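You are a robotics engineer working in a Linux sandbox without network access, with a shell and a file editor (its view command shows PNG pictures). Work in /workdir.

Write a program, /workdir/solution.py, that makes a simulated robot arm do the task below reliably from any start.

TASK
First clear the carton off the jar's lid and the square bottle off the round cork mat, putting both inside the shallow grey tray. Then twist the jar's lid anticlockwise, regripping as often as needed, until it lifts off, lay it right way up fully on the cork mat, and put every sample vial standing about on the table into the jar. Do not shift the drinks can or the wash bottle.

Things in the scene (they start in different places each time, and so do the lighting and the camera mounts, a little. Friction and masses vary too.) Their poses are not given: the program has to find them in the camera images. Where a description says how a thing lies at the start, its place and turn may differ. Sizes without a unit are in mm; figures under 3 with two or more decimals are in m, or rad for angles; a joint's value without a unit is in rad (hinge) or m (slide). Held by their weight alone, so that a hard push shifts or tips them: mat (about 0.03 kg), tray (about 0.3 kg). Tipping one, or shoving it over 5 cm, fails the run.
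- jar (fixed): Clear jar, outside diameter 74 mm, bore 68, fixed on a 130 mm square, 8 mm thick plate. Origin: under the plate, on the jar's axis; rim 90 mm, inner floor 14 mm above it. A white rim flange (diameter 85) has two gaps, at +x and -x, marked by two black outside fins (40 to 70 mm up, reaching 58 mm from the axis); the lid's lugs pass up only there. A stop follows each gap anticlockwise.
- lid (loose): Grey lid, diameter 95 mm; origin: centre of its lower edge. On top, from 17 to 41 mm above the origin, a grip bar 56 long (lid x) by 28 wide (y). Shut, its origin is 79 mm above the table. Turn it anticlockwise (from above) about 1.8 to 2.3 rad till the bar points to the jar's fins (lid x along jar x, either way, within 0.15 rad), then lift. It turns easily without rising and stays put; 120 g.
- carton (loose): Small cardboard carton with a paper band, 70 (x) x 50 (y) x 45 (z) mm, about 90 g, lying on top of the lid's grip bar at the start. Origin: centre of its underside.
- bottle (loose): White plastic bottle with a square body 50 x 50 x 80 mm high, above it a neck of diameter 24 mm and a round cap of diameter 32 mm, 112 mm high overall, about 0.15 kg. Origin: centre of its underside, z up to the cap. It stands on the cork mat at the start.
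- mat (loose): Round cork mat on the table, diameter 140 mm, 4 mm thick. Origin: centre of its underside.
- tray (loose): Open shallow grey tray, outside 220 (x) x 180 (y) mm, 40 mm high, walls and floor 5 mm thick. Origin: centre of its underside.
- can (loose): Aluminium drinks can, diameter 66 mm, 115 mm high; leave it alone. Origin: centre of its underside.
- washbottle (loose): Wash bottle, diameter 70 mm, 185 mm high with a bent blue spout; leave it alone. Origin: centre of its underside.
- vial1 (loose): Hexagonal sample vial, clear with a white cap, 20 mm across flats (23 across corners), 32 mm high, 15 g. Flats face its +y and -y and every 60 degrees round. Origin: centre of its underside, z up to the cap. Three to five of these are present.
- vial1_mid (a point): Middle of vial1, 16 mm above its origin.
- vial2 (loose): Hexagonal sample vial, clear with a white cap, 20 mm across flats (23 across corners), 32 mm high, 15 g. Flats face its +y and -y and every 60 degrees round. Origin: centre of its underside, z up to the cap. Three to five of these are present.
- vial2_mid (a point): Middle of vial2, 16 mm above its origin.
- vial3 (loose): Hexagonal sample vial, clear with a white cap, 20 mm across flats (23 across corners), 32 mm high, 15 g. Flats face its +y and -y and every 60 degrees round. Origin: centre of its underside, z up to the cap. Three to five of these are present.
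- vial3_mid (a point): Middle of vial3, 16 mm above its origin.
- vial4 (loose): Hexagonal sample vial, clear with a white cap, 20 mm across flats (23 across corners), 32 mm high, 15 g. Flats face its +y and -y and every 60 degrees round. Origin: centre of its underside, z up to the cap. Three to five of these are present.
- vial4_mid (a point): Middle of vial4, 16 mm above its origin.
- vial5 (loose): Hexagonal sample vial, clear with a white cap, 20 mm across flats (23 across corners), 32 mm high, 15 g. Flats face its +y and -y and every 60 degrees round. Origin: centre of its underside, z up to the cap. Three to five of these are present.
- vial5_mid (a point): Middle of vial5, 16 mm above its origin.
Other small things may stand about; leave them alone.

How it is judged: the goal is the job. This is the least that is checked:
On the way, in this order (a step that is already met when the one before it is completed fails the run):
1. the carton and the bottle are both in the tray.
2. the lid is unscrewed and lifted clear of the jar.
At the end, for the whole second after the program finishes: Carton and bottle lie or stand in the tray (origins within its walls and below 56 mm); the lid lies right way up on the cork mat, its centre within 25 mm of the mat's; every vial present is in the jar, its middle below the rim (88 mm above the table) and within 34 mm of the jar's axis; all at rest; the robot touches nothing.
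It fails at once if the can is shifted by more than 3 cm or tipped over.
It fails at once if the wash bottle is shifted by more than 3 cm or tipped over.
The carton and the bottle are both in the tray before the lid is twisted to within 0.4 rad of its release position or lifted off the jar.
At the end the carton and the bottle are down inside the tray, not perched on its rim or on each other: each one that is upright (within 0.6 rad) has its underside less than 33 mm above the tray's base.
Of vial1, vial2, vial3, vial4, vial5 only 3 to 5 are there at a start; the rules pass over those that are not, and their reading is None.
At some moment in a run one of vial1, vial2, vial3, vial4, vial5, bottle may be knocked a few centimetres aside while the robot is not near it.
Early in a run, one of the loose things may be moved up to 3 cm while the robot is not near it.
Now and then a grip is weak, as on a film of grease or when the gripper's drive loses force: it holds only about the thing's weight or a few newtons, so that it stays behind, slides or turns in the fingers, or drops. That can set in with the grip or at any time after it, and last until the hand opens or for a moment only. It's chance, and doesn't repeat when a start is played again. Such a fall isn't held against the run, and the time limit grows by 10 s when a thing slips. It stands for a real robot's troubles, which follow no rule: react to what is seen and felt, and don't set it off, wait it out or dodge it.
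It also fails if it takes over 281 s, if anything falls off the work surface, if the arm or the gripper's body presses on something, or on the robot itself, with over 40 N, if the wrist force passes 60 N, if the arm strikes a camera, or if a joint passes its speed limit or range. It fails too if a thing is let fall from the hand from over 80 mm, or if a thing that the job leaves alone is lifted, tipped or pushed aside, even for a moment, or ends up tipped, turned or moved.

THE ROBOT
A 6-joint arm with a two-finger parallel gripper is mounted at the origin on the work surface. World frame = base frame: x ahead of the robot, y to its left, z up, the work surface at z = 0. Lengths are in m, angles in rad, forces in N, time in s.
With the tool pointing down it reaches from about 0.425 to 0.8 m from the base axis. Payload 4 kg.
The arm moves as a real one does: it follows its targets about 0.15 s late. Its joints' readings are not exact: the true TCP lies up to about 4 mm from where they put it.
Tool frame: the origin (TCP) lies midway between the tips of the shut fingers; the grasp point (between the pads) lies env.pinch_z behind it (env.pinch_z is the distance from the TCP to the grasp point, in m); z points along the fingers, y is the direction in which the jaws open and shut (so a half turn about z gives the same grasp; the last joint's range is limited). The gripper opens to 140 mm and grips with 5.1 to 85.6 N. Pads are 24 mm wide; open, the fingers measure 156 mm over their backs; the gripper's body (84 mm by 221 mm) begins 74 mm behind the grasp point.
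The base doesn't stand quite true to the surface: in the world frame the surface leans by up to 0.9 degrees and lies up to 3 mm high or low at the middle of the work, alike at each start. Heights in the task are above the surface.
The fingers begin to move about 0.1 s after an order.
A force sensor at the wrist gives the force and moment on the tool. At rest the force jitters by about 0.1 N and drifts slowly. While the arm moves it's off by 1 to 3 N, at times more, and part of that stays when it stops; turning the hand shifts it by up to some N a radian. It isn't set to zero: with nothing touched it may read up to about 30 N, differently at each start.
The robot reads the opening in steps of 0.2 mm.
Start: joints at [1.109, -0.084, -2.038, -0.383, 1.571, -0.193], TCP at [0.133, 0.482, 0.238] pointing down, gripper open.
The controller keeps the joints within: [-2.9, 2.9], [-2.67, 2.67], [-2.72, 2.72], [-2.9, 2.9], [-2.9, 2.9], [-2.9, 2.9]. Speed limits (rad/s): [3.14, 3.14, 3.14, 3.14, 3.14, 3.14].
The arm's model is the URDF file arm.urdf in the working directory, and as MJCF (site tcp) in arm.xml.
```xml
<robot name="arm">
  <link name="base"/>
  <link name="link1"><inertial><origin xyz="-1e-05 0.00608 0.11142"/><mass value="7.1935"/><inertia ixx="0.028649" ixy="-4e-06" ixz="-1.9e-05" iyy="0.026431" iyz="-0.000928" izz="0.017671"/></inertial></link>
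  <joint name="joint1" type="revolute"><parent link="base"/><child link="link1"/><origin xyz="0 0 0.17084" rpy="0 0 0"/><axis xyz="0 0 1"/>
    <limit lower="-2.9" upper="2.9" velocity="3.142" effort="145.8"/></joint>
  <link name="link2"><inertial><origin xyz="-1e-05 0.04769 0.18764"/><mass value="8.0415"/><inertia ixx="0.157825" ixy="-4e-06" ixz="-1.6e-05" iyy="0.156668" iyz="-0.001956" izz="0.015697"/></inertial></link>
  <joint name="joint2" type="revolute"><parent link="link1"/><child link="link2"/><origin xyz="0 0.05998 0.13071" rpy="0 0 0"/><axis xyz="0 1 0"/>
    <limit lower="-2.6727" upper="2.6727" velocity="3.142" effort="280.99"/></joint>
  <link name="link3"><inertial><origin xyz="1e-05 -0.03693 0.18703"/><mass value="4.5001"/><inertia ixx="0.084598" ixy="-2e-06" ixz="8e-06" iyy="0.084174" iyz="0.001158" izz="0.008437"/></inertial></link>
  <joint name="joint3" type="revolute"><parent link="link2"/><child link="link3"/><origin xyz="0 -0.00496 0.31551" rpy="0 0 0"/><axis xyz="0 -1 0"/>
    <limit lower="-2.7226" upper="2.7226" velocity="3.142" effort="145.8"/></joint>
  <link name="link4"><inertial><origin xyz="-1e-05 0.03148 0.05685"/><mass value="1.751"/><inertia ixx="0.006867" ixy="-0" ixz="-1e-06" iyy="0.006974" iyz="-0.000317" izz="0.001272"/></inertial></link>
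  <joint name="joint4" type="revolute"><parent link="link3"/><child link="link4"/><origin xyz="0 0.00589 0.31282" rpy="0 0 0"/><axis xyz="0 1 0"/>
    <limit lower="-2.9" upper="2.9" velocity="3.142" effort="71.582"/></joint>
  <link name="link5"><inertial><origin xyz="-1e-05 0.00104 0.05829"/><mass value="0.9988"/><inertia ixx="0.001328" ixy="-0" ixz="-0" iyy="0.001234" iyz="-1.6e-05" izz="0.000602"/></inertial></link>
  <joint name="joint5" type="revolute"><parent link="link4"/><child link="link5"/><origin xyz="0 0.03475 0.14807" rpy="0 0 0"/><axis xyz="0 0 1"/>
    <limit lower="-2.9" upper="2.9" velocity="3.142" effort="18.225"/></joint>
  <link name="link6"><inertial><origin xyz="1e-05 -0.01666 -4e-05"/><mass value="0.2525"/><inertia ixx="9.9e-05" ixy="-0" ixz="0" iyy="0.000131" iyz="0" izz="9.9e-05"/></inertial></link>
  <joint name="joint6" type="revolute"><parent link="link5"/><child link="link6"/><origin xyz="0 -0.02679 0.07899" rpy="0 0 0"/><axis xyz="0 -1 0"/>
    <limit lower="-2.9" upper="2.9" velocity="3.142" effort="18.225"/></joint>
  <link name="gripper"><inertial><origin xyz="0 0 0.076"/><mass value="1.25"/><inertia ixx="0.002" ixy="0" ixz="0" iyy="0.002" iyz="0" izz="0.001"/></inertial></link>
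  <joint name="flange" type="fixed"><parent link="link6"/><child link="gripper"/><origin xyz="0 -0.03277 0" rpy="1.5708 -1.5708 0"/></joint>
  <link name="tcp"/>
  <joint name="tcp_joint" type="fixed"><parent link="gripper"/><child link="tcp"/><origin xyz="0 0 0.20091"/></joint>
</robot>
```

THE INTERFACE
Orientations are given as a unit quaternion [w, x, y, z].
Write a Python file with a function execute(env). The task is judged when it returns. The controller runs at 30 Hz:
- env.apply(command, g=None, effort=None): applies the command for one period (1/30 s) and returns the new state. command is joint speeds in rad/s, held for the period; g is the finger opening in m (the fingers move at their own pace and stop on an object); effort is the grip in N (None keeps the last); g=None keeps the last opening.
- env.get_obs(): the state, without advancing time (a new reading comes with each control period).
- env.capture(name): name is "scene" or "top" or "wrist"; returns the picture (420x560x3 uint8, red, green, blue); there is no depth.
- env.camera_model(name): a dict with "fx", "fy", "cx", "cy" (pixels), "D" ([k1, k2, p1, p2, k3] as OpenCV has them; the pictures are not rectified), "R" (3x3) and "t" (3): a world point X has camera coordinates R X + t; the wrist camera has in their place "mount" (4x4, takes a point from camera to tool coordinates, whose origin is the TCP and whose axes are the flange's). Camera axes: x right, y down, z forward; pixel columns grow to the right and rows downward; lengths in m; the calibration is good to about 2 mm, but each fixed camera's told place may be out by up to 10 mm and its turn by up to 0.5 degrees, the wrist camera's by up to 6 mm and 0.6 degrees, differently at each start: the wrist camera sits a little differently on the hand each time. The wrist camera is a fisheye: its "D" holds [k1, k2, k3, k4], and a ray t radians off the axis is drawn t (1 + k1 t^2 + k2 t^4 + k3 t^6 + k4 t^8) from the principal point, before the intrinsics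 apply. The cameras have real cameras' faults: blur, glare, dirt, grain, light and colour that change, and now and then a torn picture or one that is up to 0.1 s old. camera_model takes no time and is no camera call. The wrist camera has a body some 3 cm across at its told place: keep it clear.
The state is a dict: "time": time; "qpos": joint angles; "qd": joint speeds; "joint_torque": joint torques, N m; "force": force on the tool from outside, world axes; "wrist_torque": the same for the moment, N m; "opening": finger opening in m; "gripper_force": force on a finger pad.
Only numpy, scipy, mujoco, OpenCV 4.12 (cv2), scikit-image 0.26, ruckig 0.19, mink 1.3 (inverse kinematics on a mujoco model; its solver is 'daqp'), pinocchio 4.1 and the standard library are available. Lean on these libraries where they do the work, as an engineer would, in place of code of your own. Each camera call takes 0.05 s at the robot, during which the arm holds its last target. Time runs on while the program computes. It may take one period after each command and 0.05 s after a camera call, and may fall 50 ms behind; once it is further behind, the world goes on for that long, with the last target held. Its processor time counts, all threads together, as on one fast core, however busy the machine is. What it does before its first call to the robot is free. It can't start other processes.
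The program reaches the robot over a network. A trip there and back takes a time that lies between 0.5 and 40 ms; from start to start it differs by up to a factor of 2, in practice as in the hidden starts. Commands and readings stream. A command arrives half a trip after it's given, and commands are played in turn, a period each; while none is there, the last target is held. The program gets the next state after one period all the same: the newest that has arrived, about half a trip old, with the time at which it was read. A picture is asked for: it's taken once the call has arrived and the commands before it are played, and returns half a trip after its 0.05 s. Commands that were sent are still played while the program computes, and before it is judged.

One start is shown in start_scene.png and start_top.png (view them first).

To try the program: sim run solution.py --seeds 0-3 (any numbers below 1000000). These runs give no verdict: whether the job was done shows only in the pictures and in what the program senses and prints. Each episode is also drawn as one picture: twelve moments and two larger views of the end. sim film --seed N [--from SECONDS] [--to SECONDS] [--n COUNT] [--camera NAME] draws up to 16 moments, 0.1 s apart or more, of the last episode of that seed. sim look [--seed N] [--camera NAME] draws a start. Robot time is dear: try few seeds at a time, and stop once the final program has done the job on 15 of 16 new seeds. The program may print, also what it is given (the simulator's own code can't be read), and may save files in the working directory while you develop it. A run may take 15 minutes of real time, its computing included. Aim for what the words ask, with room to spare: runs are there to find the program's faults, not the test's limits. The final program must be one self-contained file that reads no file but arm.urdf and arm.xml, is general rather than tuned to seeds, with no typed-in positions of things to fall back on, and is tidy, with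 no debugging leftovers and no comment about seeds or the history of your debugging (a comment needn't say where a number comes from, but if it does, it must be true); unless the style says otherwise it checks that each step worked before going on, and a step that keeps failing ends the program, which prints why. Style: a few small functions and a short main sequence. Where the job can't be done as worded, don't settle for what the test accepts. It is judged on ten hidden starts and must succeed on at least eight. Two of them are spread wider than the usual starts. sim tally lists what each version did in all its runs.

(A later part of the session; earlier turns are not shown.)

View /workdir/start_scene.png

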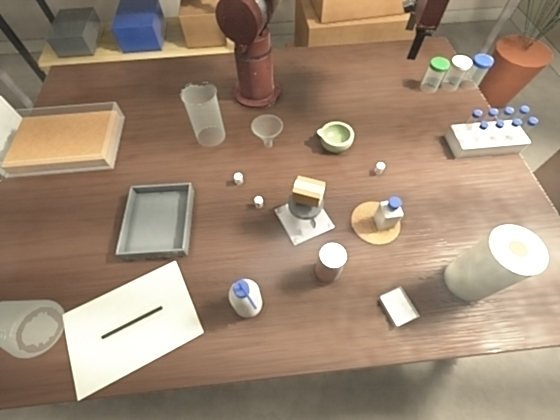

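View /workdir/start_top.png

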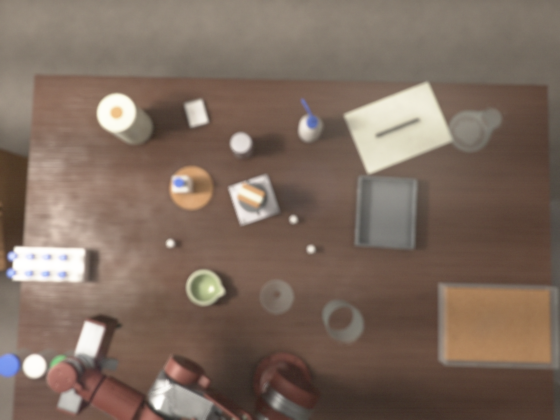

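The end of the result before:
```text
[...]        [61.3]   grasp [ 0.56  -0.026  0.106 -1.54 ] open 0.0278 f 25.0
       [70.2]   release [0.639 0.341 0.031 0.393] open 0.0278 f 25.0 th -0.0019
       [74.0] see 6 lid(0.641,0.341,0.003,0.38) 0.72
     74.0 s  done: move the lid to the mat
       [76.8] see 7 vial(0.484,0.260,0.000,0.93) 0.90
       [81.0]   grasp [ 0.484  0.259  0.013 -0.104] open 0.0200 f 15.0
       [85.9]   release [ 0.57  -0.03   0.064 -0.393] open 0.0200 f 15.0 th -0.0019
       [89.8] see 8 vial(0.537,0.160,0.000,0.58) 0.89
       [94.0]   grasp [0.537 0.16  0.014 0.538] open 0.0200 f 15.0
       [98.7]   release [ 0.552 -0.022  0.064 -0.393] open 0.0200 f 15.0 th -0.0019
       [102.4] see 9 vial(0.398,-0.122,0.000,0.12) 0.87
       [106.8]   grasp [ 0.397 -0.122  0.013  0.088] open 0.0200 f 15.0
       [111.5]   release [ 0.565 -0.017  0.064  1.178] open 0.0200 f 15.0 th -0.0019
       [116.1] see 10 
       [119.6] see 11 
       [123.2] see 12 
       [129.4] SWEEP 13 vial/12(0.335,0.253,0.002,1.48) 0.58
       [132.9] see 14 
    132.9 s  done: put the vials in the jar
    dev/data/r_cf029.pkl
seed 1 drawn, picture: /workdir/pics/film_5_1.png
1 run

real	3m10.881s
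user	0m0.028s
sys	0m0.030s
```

View /workdir/pics/film_5_1.png

```bash
cd /workdir; cat > dev/f.py <<'E'
import pickle,sys,numpy as np,mujoco
np.set_printoptions(precision=4,suppress=True,linewidth=170)
m=mujoco.MjModel.from_xml_path('arm.xml');d=mujoco.MjData(m)
def fk(q):d.qpos=q;mujoco.mj_kinematics(m,d);return d.site_xpos[0].copy()
L=pickle.load(open(sys.argv[1],'rb'));a,b=map(float,sys.argv[2:4])
for o,q in [x for x in L['obs'] if a<=x[0]['time']<=b][::int(sys.argv[4])]:print('%.2f'%o['time'],fk(q),((fk(o['qpos'])-fk(q))*1e3).round(1),'q6 %.2f'%q[5],o['force'].round(1),o['wrist_torque'].round(2),'%.4f %.1f'%(o['opening'],o['gripper_force']))
E
python dev/f.py dev/data/r_cf029.pkl 56.4 58 2; echo; python dev/f.py dev/data/r_cf029.pkl 60.4 66 4;echo;  python dev/f.py dev/data/r_cf029.pkl 69 70.6 2
```

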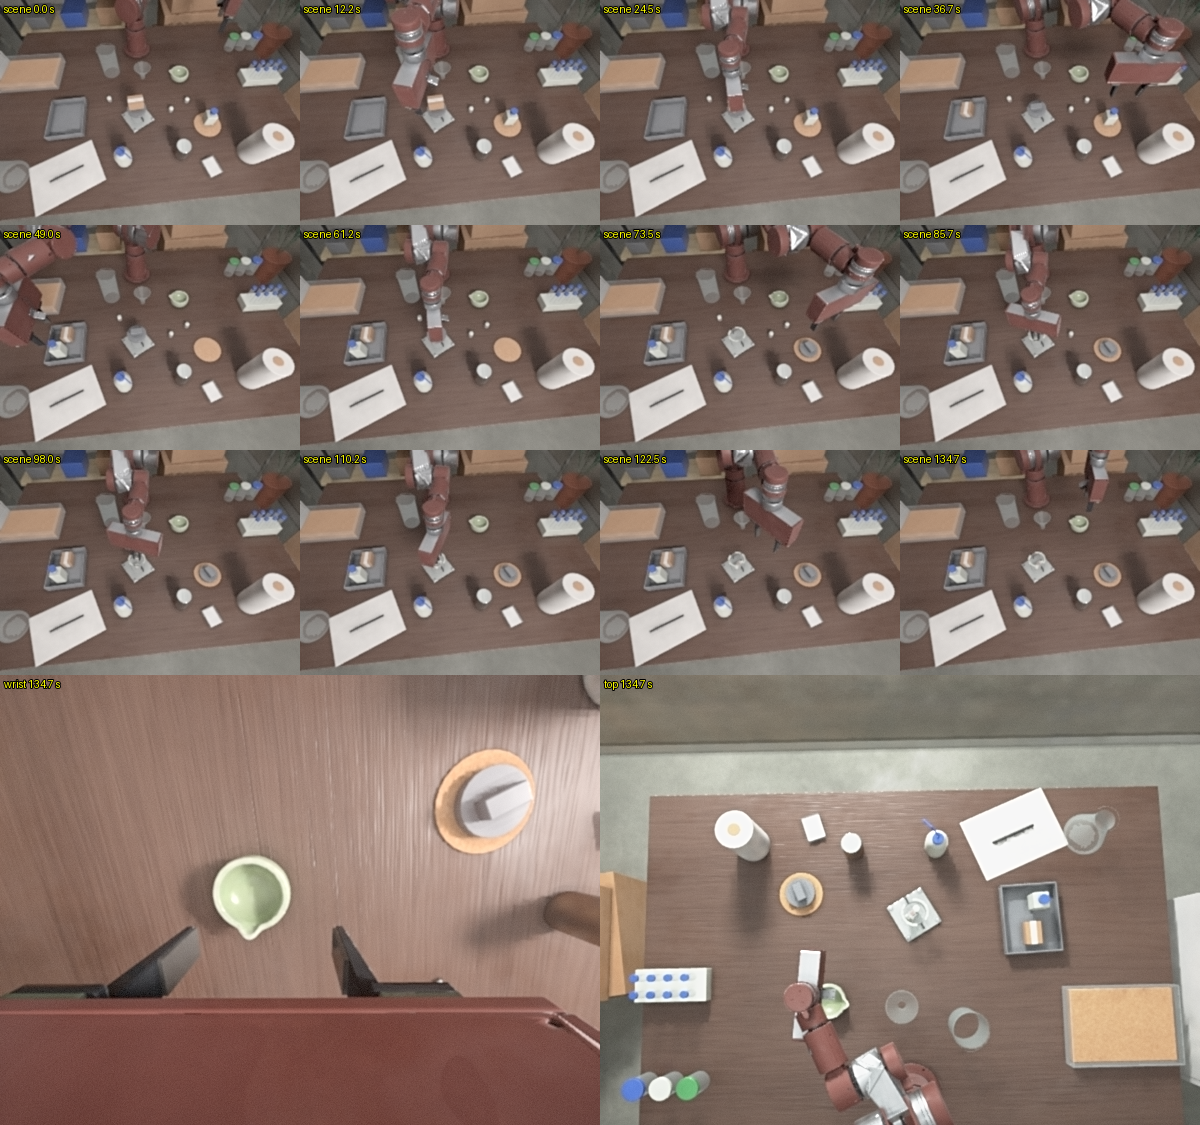

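```text
56.40 [ 0.5589 -0.0247  0.1385] [1.  0.1 1.7] q6 1.31 [ 0.6 -6.8 -2.9] [-0.02 -0.    0.03] 0.0004 0.0
56.47 [ 0.5589 -0.0247  0.1381] [0.9 0.  1.9] q6 1.31 [ 0.7 -7.  -3. ] [-0.02  0.    0.03] 0.0004 0.0
56.53 [ 0.5589 -0.0247  0.1368] [0.8 0.  3. ] q6 1.31 [ 0.7 -7.2 -3.2] [-0.02  0.    0.03] 0.0004 0.0
56.60 [ 0.5589 -0.0247  0.1354] [ 0.9 -0.   3.9] q6 1.31 [ 0.6 -7.6 -2.8] [-0.01  0.01  0.04] 0.0004 0.0
56.67 [ 0.5589 -0.0248  0.1341] [ 0.8 -0.   4. ] q6 1.31 [ 0.8 -7.  -3.5] [-0.03  0.01  0.03] 0.0004 0.0
56.73 [ 0.5589 -0.0248  0.1328] [0.6 0.  3.8] q6 1.31 [ 0.8 -6.9 -2.8] [-0.03  0.    0.03] 0.0004 0.0
56.80 [ 0.5589 -0.0248  0.1314] [0.5 0.  3.7] q6 1.31 [ 0.7 -6.7 -3.2] [-0.02  0.    0.04] 0.0004 0.0
56.87 [ 0.559  -0.0248  0.1301] [0.5 0.  3.7] q6 1.31 [ 0.8 -6.7 -2.4] [-0.02 -0.01  0.04] 0.0004 0.0
56.93 [ 0.559  -0.0248  0.1288] [0.5 0.  3.7] q6 1.31 [ 0.6 -7.  -2.6] [-0.02 -0.    0.04] 0.0004 0.0
57.00 [ 0.559  -0.0248  0.1274] [ 0.5 -0.   3.7] q6 1.31 [ 0.6 -7.2 -3. ] [-0.02  0.    0.04] 0.0004 0.0
57.07 [ 0.559  -0.0248  0.1261] [ 0.5 -0.   3.7] q6 1.31 [ 0.9 -7.1 -2.9] [-0.02  0.    0.03] 0.0004 0.0
57.13 [ 0.559  -0.0248  0.1248] [ 0.6 -0.   3.8] q6 1.31 [ 0.8 -7.1 -3.2] [-0.03  0.02  0.05] 0.0004 0.0
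57.20 [ 0.559  -0.0248  0.1234] [0.5 0.  3.7] q6 1.31 [ 0.8 -6.4 -3.3] [-0.01 -0.    0.04] 0.0004 0.0
57.27 [ 0.559  -0.0249  0.1221] [ 0.6 -0.   3.8] q6 1.31 [ 0.7 -6.4 -3.5] [-0.02  0.    0.03] 0.0004 0.0
57.33 [ 0.5591 -0.0249  0.1208] [ 0.6 -0.   3.8] q6 1.31 [ 0.6 -6.5 -3.4] [-0.01  0.01  0.05] 0.0004 0.0
57.40 [ 0.5591 -0.0249  0.1194] [ 0.6 -0.   3.8] q6 1.31 [ 0.6 -7.1 -2.8] [-0.02 -0.    0.03] 0.0004 0.0
57.47 [ 0.5593 -0.0249  0.12  ] [ 0.9 -0.1  2.6] q6 1.31 [-0.8 -6.9  0.2] [0.02 0.31 0.04] 0.0004 1.5
57.53 [ 0.5597 -0.0249  0.1226] [ 1.3 -0.3  0.1] q6 1.31 [-1.5 -5.9  5.2] [0.11 0.53 0.04] 0.0004 4.1
57.60 [ 0.5597 -0.0249  0.1226] [ 1.3 -0.3  0.1] q6 1.31 [ 2.1 -6.9  0.9] [-0.08 -0.31  0.04] 0.0004 1.7
57.67 [ 0.5597 -0.0249  0.1226] [ 0.9 -0.2  0.1] q6 1.31 [ 1.7 -7.1 -0.5] [-0.08 -0.24  0.04] 0.0004 1.2
57.73 [ 0.5597 -0.0249  0.1226] [ 0.5 -0.1  0.1] q6 1.31 [ 1.9 -6.6 -0.9] [-0.07 -0.2   0.06] 0.0004 0.9
57.80 [ 0.5597 -0.0249  0.1226] [ 0.3 -0.1  0.1] q6 1.31 [ 1.6 -6.8 -1.5] [-0.07 -0.17  0.04] 0.0004 0.7
57.87 [ 0.5597 -0.0249  0.1226] [ 0.2 -0.1  0.1] q6 1.31 [ 1.5 -7.  -1.9] [-0.05 -0.14  0.04] 0.0004 0.5
57.93 [ 0.5597 -0.0249  0.1226] [ 0.1 -0.   0.1] q6 1.31 [ 1.4 -7.  -2.3] [-0.06 -0.12  0.05] 0.0004 0.3
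58.00 [ 0.5597 -0.0249  0.123 ] [ 0.1 -0.  -0.3] q6 1.31 [ 1.1 -6.9 -2.6] [-0.04 -0.09  0.03] 0.0004 0.2

60.40 [ 0.5591 -0.0249  0.1129] [0.9 0.1 3.9] q6 1.33 [ 0.6 -7.  -3.3] [-0.02  0.02  0.05] 0.0599 0.0
60.53 [ 0.5592 -0.0249  0.1102] [0.6 0.  3.7] q6 1.33 [ 0.2 -7.3 -3.4] [-0.03 -0.    0.04] 0.0599 0.0
60.67 [ 0.5592 -0.025   0.1086] [ 0.6 -0.   2.6] q6 1.33 [ 0.8 -6.5 -2.9] [-0.02 -0.01  0.05] 0.0599 0.0
60.80 [ 0.5592 -0.025   0.1086] [ 0.4 -0.   0.8] q6 1.33 [ 0.4 -7.2 -3.2] [-0.04  0.02  0.05] 0.0599 0.0
60.93 [ 0.5592 -0.025   0.1086] [ 0.7 -0.1  1. ] q6 1.33 [ 0.7 -6.9 -3.2] [-0.03 -0.01  0.04] 0.0599 0.0
61.07 [ 0.5592 -0.025   0.1086] [ 0.7 -0.1  1. ] q6 1.33 [ 0.5 -6.8 -3.1] [-0.02  0.01  0.04] 0.0538 0.0
61.20 [ 0.5592 -0.025   0.1086] [ 0.6 -0.1  0.9] q6 1.33 [ 0.1 -6.9 -3.1] [-0.02  0.06  0.03] 0.0278 24.8
61.33 [ 0.5592 -0.025   0.1086] [ 0.7 -0.1  0.9] q6 1.33 [ 0.3 -7.2 -2.5] [-0.    0.09  0.04] 0.0278 25.0
61.47 [ 0.5592 -0.025   0.1086] [ 0.7 -0.1  0.9] q6 1.32 [-0.  -6.9 -2. ] [0.01 0.14 0.02] 0.0278 25.0
61.60 [ 0.5592 -0.025   0.1086] [ 0.7 -0.1  0.9] q6 1.26 [ 0.7 -7.4 -2.6] [-0.03 -0.    0.03] 0.0278 25.0
61.73 [ 0.5592 -0.025   0.1086] [ 0.7 -0.1  0.9] q6 1.16 [ 1.  -7.5 -2.5] [-0.03  0.02  0.  ] 0.0278 25.0
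61.87 [ 0.5592 -0.025   0.1086] [ 0.7 -0.1  0.9] q6 1.05 [ 0.5 -7.1 -1.9] [-0.04  0.03  0.  ] 0.0278 25.0
62.00 [ 0.5592 -0.025   0.1086] [ 0.7 -0.1  1. ] q6 0.94 [ 1.  -7.3 -2. ] [-0.05  0.11 -0.02] 0.0278 25.0
62.13 [ 0.5592 -0.025   0.1086] [ 0.7 -0.1  1. ] q6 0.84 [ 0.6 -6.9 -1.9] [-0.03  0.16 -0.04] 0.0278 25.0
62.27 [ 0.5592 -0.025   0.1086] [ 0.7 -0.1  0.9] q6 0.73 [-0.7 -7.2 -1.4] [-0.05  0.21 -0.05] 0.0278 25.0
62.40 [ 0.5592 -0.025   0.1086] [ 0.7 -0.2  1. ] q6 0.62 [ 0.  -7.2 -2.2] [-0.08  0.23 -0.06] 0.0278 25.0
62.53 [ 0.5592 -0.025   0.1086] [0.7 0.2 1. ] q6 0.52 [-1.3 -5.3  0.1] [ 0.22  0.51 -0.11] 0.0278 25.0
62.67 [ 0.5592 -0.0249  0.1086] [0.7 0.4 1. ] q6 0.41 [-2.1 -4.9  1.6] [ 0.38  0.8  -0.14] 0.0278 25.0
62.80 [ 0.5592 -0.0249  0.1086] [0.8 0.2 1. ] q6 0.30 [-2.4 -5.  -0.1] [ 0.25  0.72 -0.16] 0.0278 25.0
62.93 [ 0.5592 -0.0249  0.1086] [ 0.8 -0.4  1. ] q6 0.20 [-0.4 -7.3 -1.2] [-0.14  0.24 -0.12] 0.0278 25.0
63.07 [ 0.5592 -0.0249  0.1086] [ 0.7 -0.2  1. ] q6 0.09 [-3.  -6.8  1.4] [ 0.06  0.85 -0.19] 0.0278 25.0
63.20 [ 0.559  -0.0249  0.1086] [0.9 0.8 1.1] q6 -0.02 [-8.6 -2.1  9.3] [ 0.86  2.5  -0.26] 0.0278 25.0
63.33 [ 0.5585 -0.0248  0.1086] [1.  0.2 1. ] q6 -0.12 [-11.2  -3.8  10.9] [ 0.5   2.83 -0.36] 0.0278 25.0
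63.47 [ 0.5581 -0.0247  0.1086] [ 1.3 -0.6  1. ] q6 -0.23 [-2.9 -7.7  0.9] [-0.24  0.63 -0.18] 0.0278 25.0
63.60 [ 0.5581 -0.0247  0.1086] [ 1.2 -0.7  1. ] q6 -0.34 [-1.2 -7.4  1.1] [-0.35  0.27 -0.18] 0.0278 25.0
63.73 [ 0.5581 -0.0247  0.1086] [ 1.1 -0.8  1. ] q6 -0.44 [-0.  -8.1  1.5] [-0.37  0.26 -0.19] 0.0278 25.0
63.87 [ 0.5581 -0.0247  0.1086] [ 1. -1.  1.] q6 -0.55 [-1.2 -8.3  1.6] [-0.44  0.54 -0.2 ] 0.0278 25.0
64.00 [ 0.5581 -0.0247  0.1086] [ 1.  -0.7  0.8] q6 -0.66 [ 1.9 -7.7 -0.7] [-0.06  0.07 -0.17] 0.0278 25.0
64.13 [ 0.5581 -0.0247  0.1086] [ 0.8 -0.5  0.6] q6 -0.73 [ 0.6 -7.3 -0.6] [-0.08  0.04 -0.16] 0.0278 25.0
64.27 [ 0.5581 -0.0247  0.1086] [ 0.8 -0.5  0.6] q6 -0.74 [ 0.7 -8.2 -1.3] [-0.08  0.05 -0.15] 0.0278 25.0
64.40 [ 0.5581 -0.0247  0.1086] [ 0.8 -0.4  0.6] q6 -0.74 [ 0.7 -8.1 -1.1] [-0.14  0.03 -0.16] 0.0278 25.0
64.53 [ 0.5581 -0.0247  0.1086] [ 0.6 -0.4  0.6] q6 -0.74 [ 1.3 -8.  -2. ] [-0.17 -0.04 -0.14] 0.0278 25.0
64.67 [ 0.5581 -0.0247  0.1086] [ 0.5 -0.3  0.6] q6 -0.74 [ 1.2 -8.2 -2.6] [-0.17 -0.04 -0.13] 0.0278 25.0
64.80 [ 0.5581 -0.0247  0.1106] [ 0.4 -0.2 -1.4] q6 -0.74 [ 1.3 -8.1 -2.9] [-0.15 -0.05 -0.12] 0.0278 25.0
64.93 [ 0.5581 -0.0247  0.1139] [-0.7  0.2 -4. ] q6 -0.74 [ 0.9 -7.6 -4.9] [-0.06  0.07 -0.14] 0.0278 25.0
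65.07 [ 0.558  -0.0247  0.1173] [ 0.1 -0.  -3.4] q6 -0.74 [ 1.1 -8.2 -4.7] [-0.06  0.04 -0.14] 0.0278 25.0
65.20 [ 0.558  -0.0247  0.1206] [ 0.4 -0.1 -3. ] q6 -0.74 [ 0.9 -7.5 -4.2] [-0.07  0.05 -0.12] 0.0278 25.0
65.33 [ 0.5579 -0.0246  0.1239] [ 0.5 -0.1 -3. ] q6 -0.74 [ 1.5 -7.6 -4.8] [-0.07  0.05 -0.13] 0.0278 25.0
65.47 [ 0.5579 -0.0246  0.1272] [ 0.5 -0.  -2.8] q6 -0.74 [ 0.9 -7.5 -5. ] [-0.07  0.05 -0.13] 0.0278 25.0
65.60 [ 0.5579 -0.0246  0.1276] [ 0.7  0.  -0. ] q6 -0.74 [ 1.4 -7.5 -4.3] [-0.06  0.04 -0.13] 0.0278 25.0
65.73 [ 0.5579 -0.0246  0.1311] [ 0.6  0.  -2.8] q6 -0.74 [ 1.  -7.3 -4.3] [-0.07  0.05 -0.12] 0.0278 25.0
65.87 [ 0.5577 -0.0245  0.1448] [ -0.5   0.1 -13.6] q6 -0.74 [ 0.2 -7.5 -5.4] [-0.07  0.06 -0.12] 0.0278 25.0
66.00 [ 0.5576 -0.0244  0.1524] [ 1.  -0.1 -7.7] q6 -0.74 [ 1.2 -8.4 -3.5] [-0.08  0.04 -0.14] 0.0278 25.0

69.00 [0.6368 0.3405 0.0411] [0.9 0.4 2.3] q6 -0.03 [ 0.7 -7.6 -4.3] [-0.06  0.06 -0.13] 0.0278 25.0
69.07 [0.6368 0.3405 0.0398] [0.9 0.4 3.4] q6 -0.03 [ 0.8 -8.2 -4.1] [-0.06  0.05 -0.13] 0.0278 25.0
69.13 [0.6368 0.3405 0.0385] [1.  0.5 4.3] q6 -0.03 [ 0.8 -7.7 -4.2] [-0.05  0.03 -0.13] 0.0278 25.0
69.20 [0.6368 0.3404 0.0372] [0.8 0.4 4.3] q6 -0.03 [ 0.8 -7.3 -4.2] [-0.05  0.05 -0.12] 0.0278 25.0
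69.27 [0.6369 0.3404 0.0358] [0.6 0.3 4. ] q6 -0.03 [ 0.9 -7.6 -4.5] [-0.04  0.05 -0.12] 0.0278 25.0
69.33 [0.6369 0.3404 0.0345] [0.5 0.3 3.8] q6 -0.03 [ 0.8 -8.1 -4.5] [-0.06  0.05 -0.13] 0.0278 25.0
69.40 [0.6369 0.3404 0.0332] [0.4 0.3 3.8] q6 -0.03 [ 0.7 -8.1 -4.4] [-0.05  0.04 -0.12] 0.0278 25.0
69.47 [0.6369 0.3404 0.0318] [0.4 0.3 3.7] q6 -0.03 [ 0.9 -7.8 -4.4] [-0.06  0.04 -0.14] 0.0278 25.0
69.53 [0.6369 0.3404 0.0305] [0.4 0.3 3.7] q6 -0.03 [ 0.6 -7.5 -4.5] [-0.05  0.06 -0.14] 0.0278 25.0
69.60 [0.6369 0.3404 0.0292] [0.4 0.3 3.8] q6 -0.03 [ 0.6 -8.1 -4.6] [-0.05  0.06 -0.13] 0.0278 25.0
69.67 [0.6369 0.3404 0.0278] [0.7 0.4 4.1] q6 -0.03 [-0.2 -7.9 -1.4] [-0.16  0.27 -0.13] 0.0278 25.0
69.73 [0.637  0.3404 0.0265] [1.4 0.7 5.2] q6 -0.03 [ 0.3 -7.8 -0.2] [-0.14  0.2  -0.12] 0.0278 25.0
69.80 [0.6379 0.3408 0.03  ] [0.7 0.3 0.8] q6 -0.03 [ 1.1 -7.2 -0.6] [-0.04  0.01 -0.12] 0.0278 25.0
69.87 [0.6384 0.3411 0.0317] [-0.2 -0.1 -2.1] q6 -0.03 [ 1.1 -7.5 -2. ] [-0.03 -0.05 -0.14] 0.0278 25.0
69.93 [0.6384 0.3411 0.0317] [-0.4 -0.2 -2. ] q6 -0.03 [ 0.9 -7.4 -4.2] [-0.06 -0.01 -0.13] 0.0278 25.0
70.00 [0.6384 0.3411 0.0317] [-0.5 -0.2 -1.6] q6 -0.03 [ 0.9 -7.7 -4.5] [-0.06  0.06 -0.12] 0.0278 25.0
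70.07 [0.6384 0.3411 0.0317] [-0.1 -0.  -0.6] q6 -0.03 [ 0.9 -7.9 -4.5] [-0.06  0.03 -0.14] 0.0278 25.0
70.13 [0.6384 0.3411 0.0317] [0.3 0.1 0.2] q6 -0.03 [ 1.5 -7.8 -4.3] [-0.06  0.04 -0.14] 0.0278 25.0
70.20 [0.6384 0.3411 0.0317] [0.4 0.1 0.4] q6 -0.03 [ 1.1 -7.5 -4.4] [-0.07  0.06 -0.14] 0.0278 25.0
70.27 [0.6384 0.3411 0.0317] [0.4 0.1 0.4] q6 -0.03 [ 0.9 -7.9 -4.6] [-0.06  0.05 -0.12] 0.0278 25.0
70.33 [0.6384 0.3411 0.0317] [0.7 0.2 0.9] q6 -0.03 [ 0.7 -7.8 -3.2] [-0.06  0.05 -0.15] 0.0341 0.0
70.40 [0.6384 0.3411 0.0317] [1.  0.3 1.5] q6 -0.03 [ 0.8 -7.8 -2.9] [-0.06  0.05 -0.14] 0.0438 0.0
70.47 [0.6384 0.3411 0.0317] [0.9 0.3 1.4] q6 -0.03 [ 0.9 -7.6 -3.1] [-0.06  0.06 -0.11] 0.0469 0.0
70.53 [0.6384 0.3411 0.0317] [0.9 0.3 1.4] q6 -0.03 [ 0.8 -7.7 -3.3] [-0.06  0.06 -0.13] 0.0475 0.0
70.60 [0.6384 0.3411 0.0317] [1.  0.3 1.5] q6 -0.03 [ 1.  -7.8 -3.3] [-0.06  0.06 -0.12] 0.0477 0.0
```

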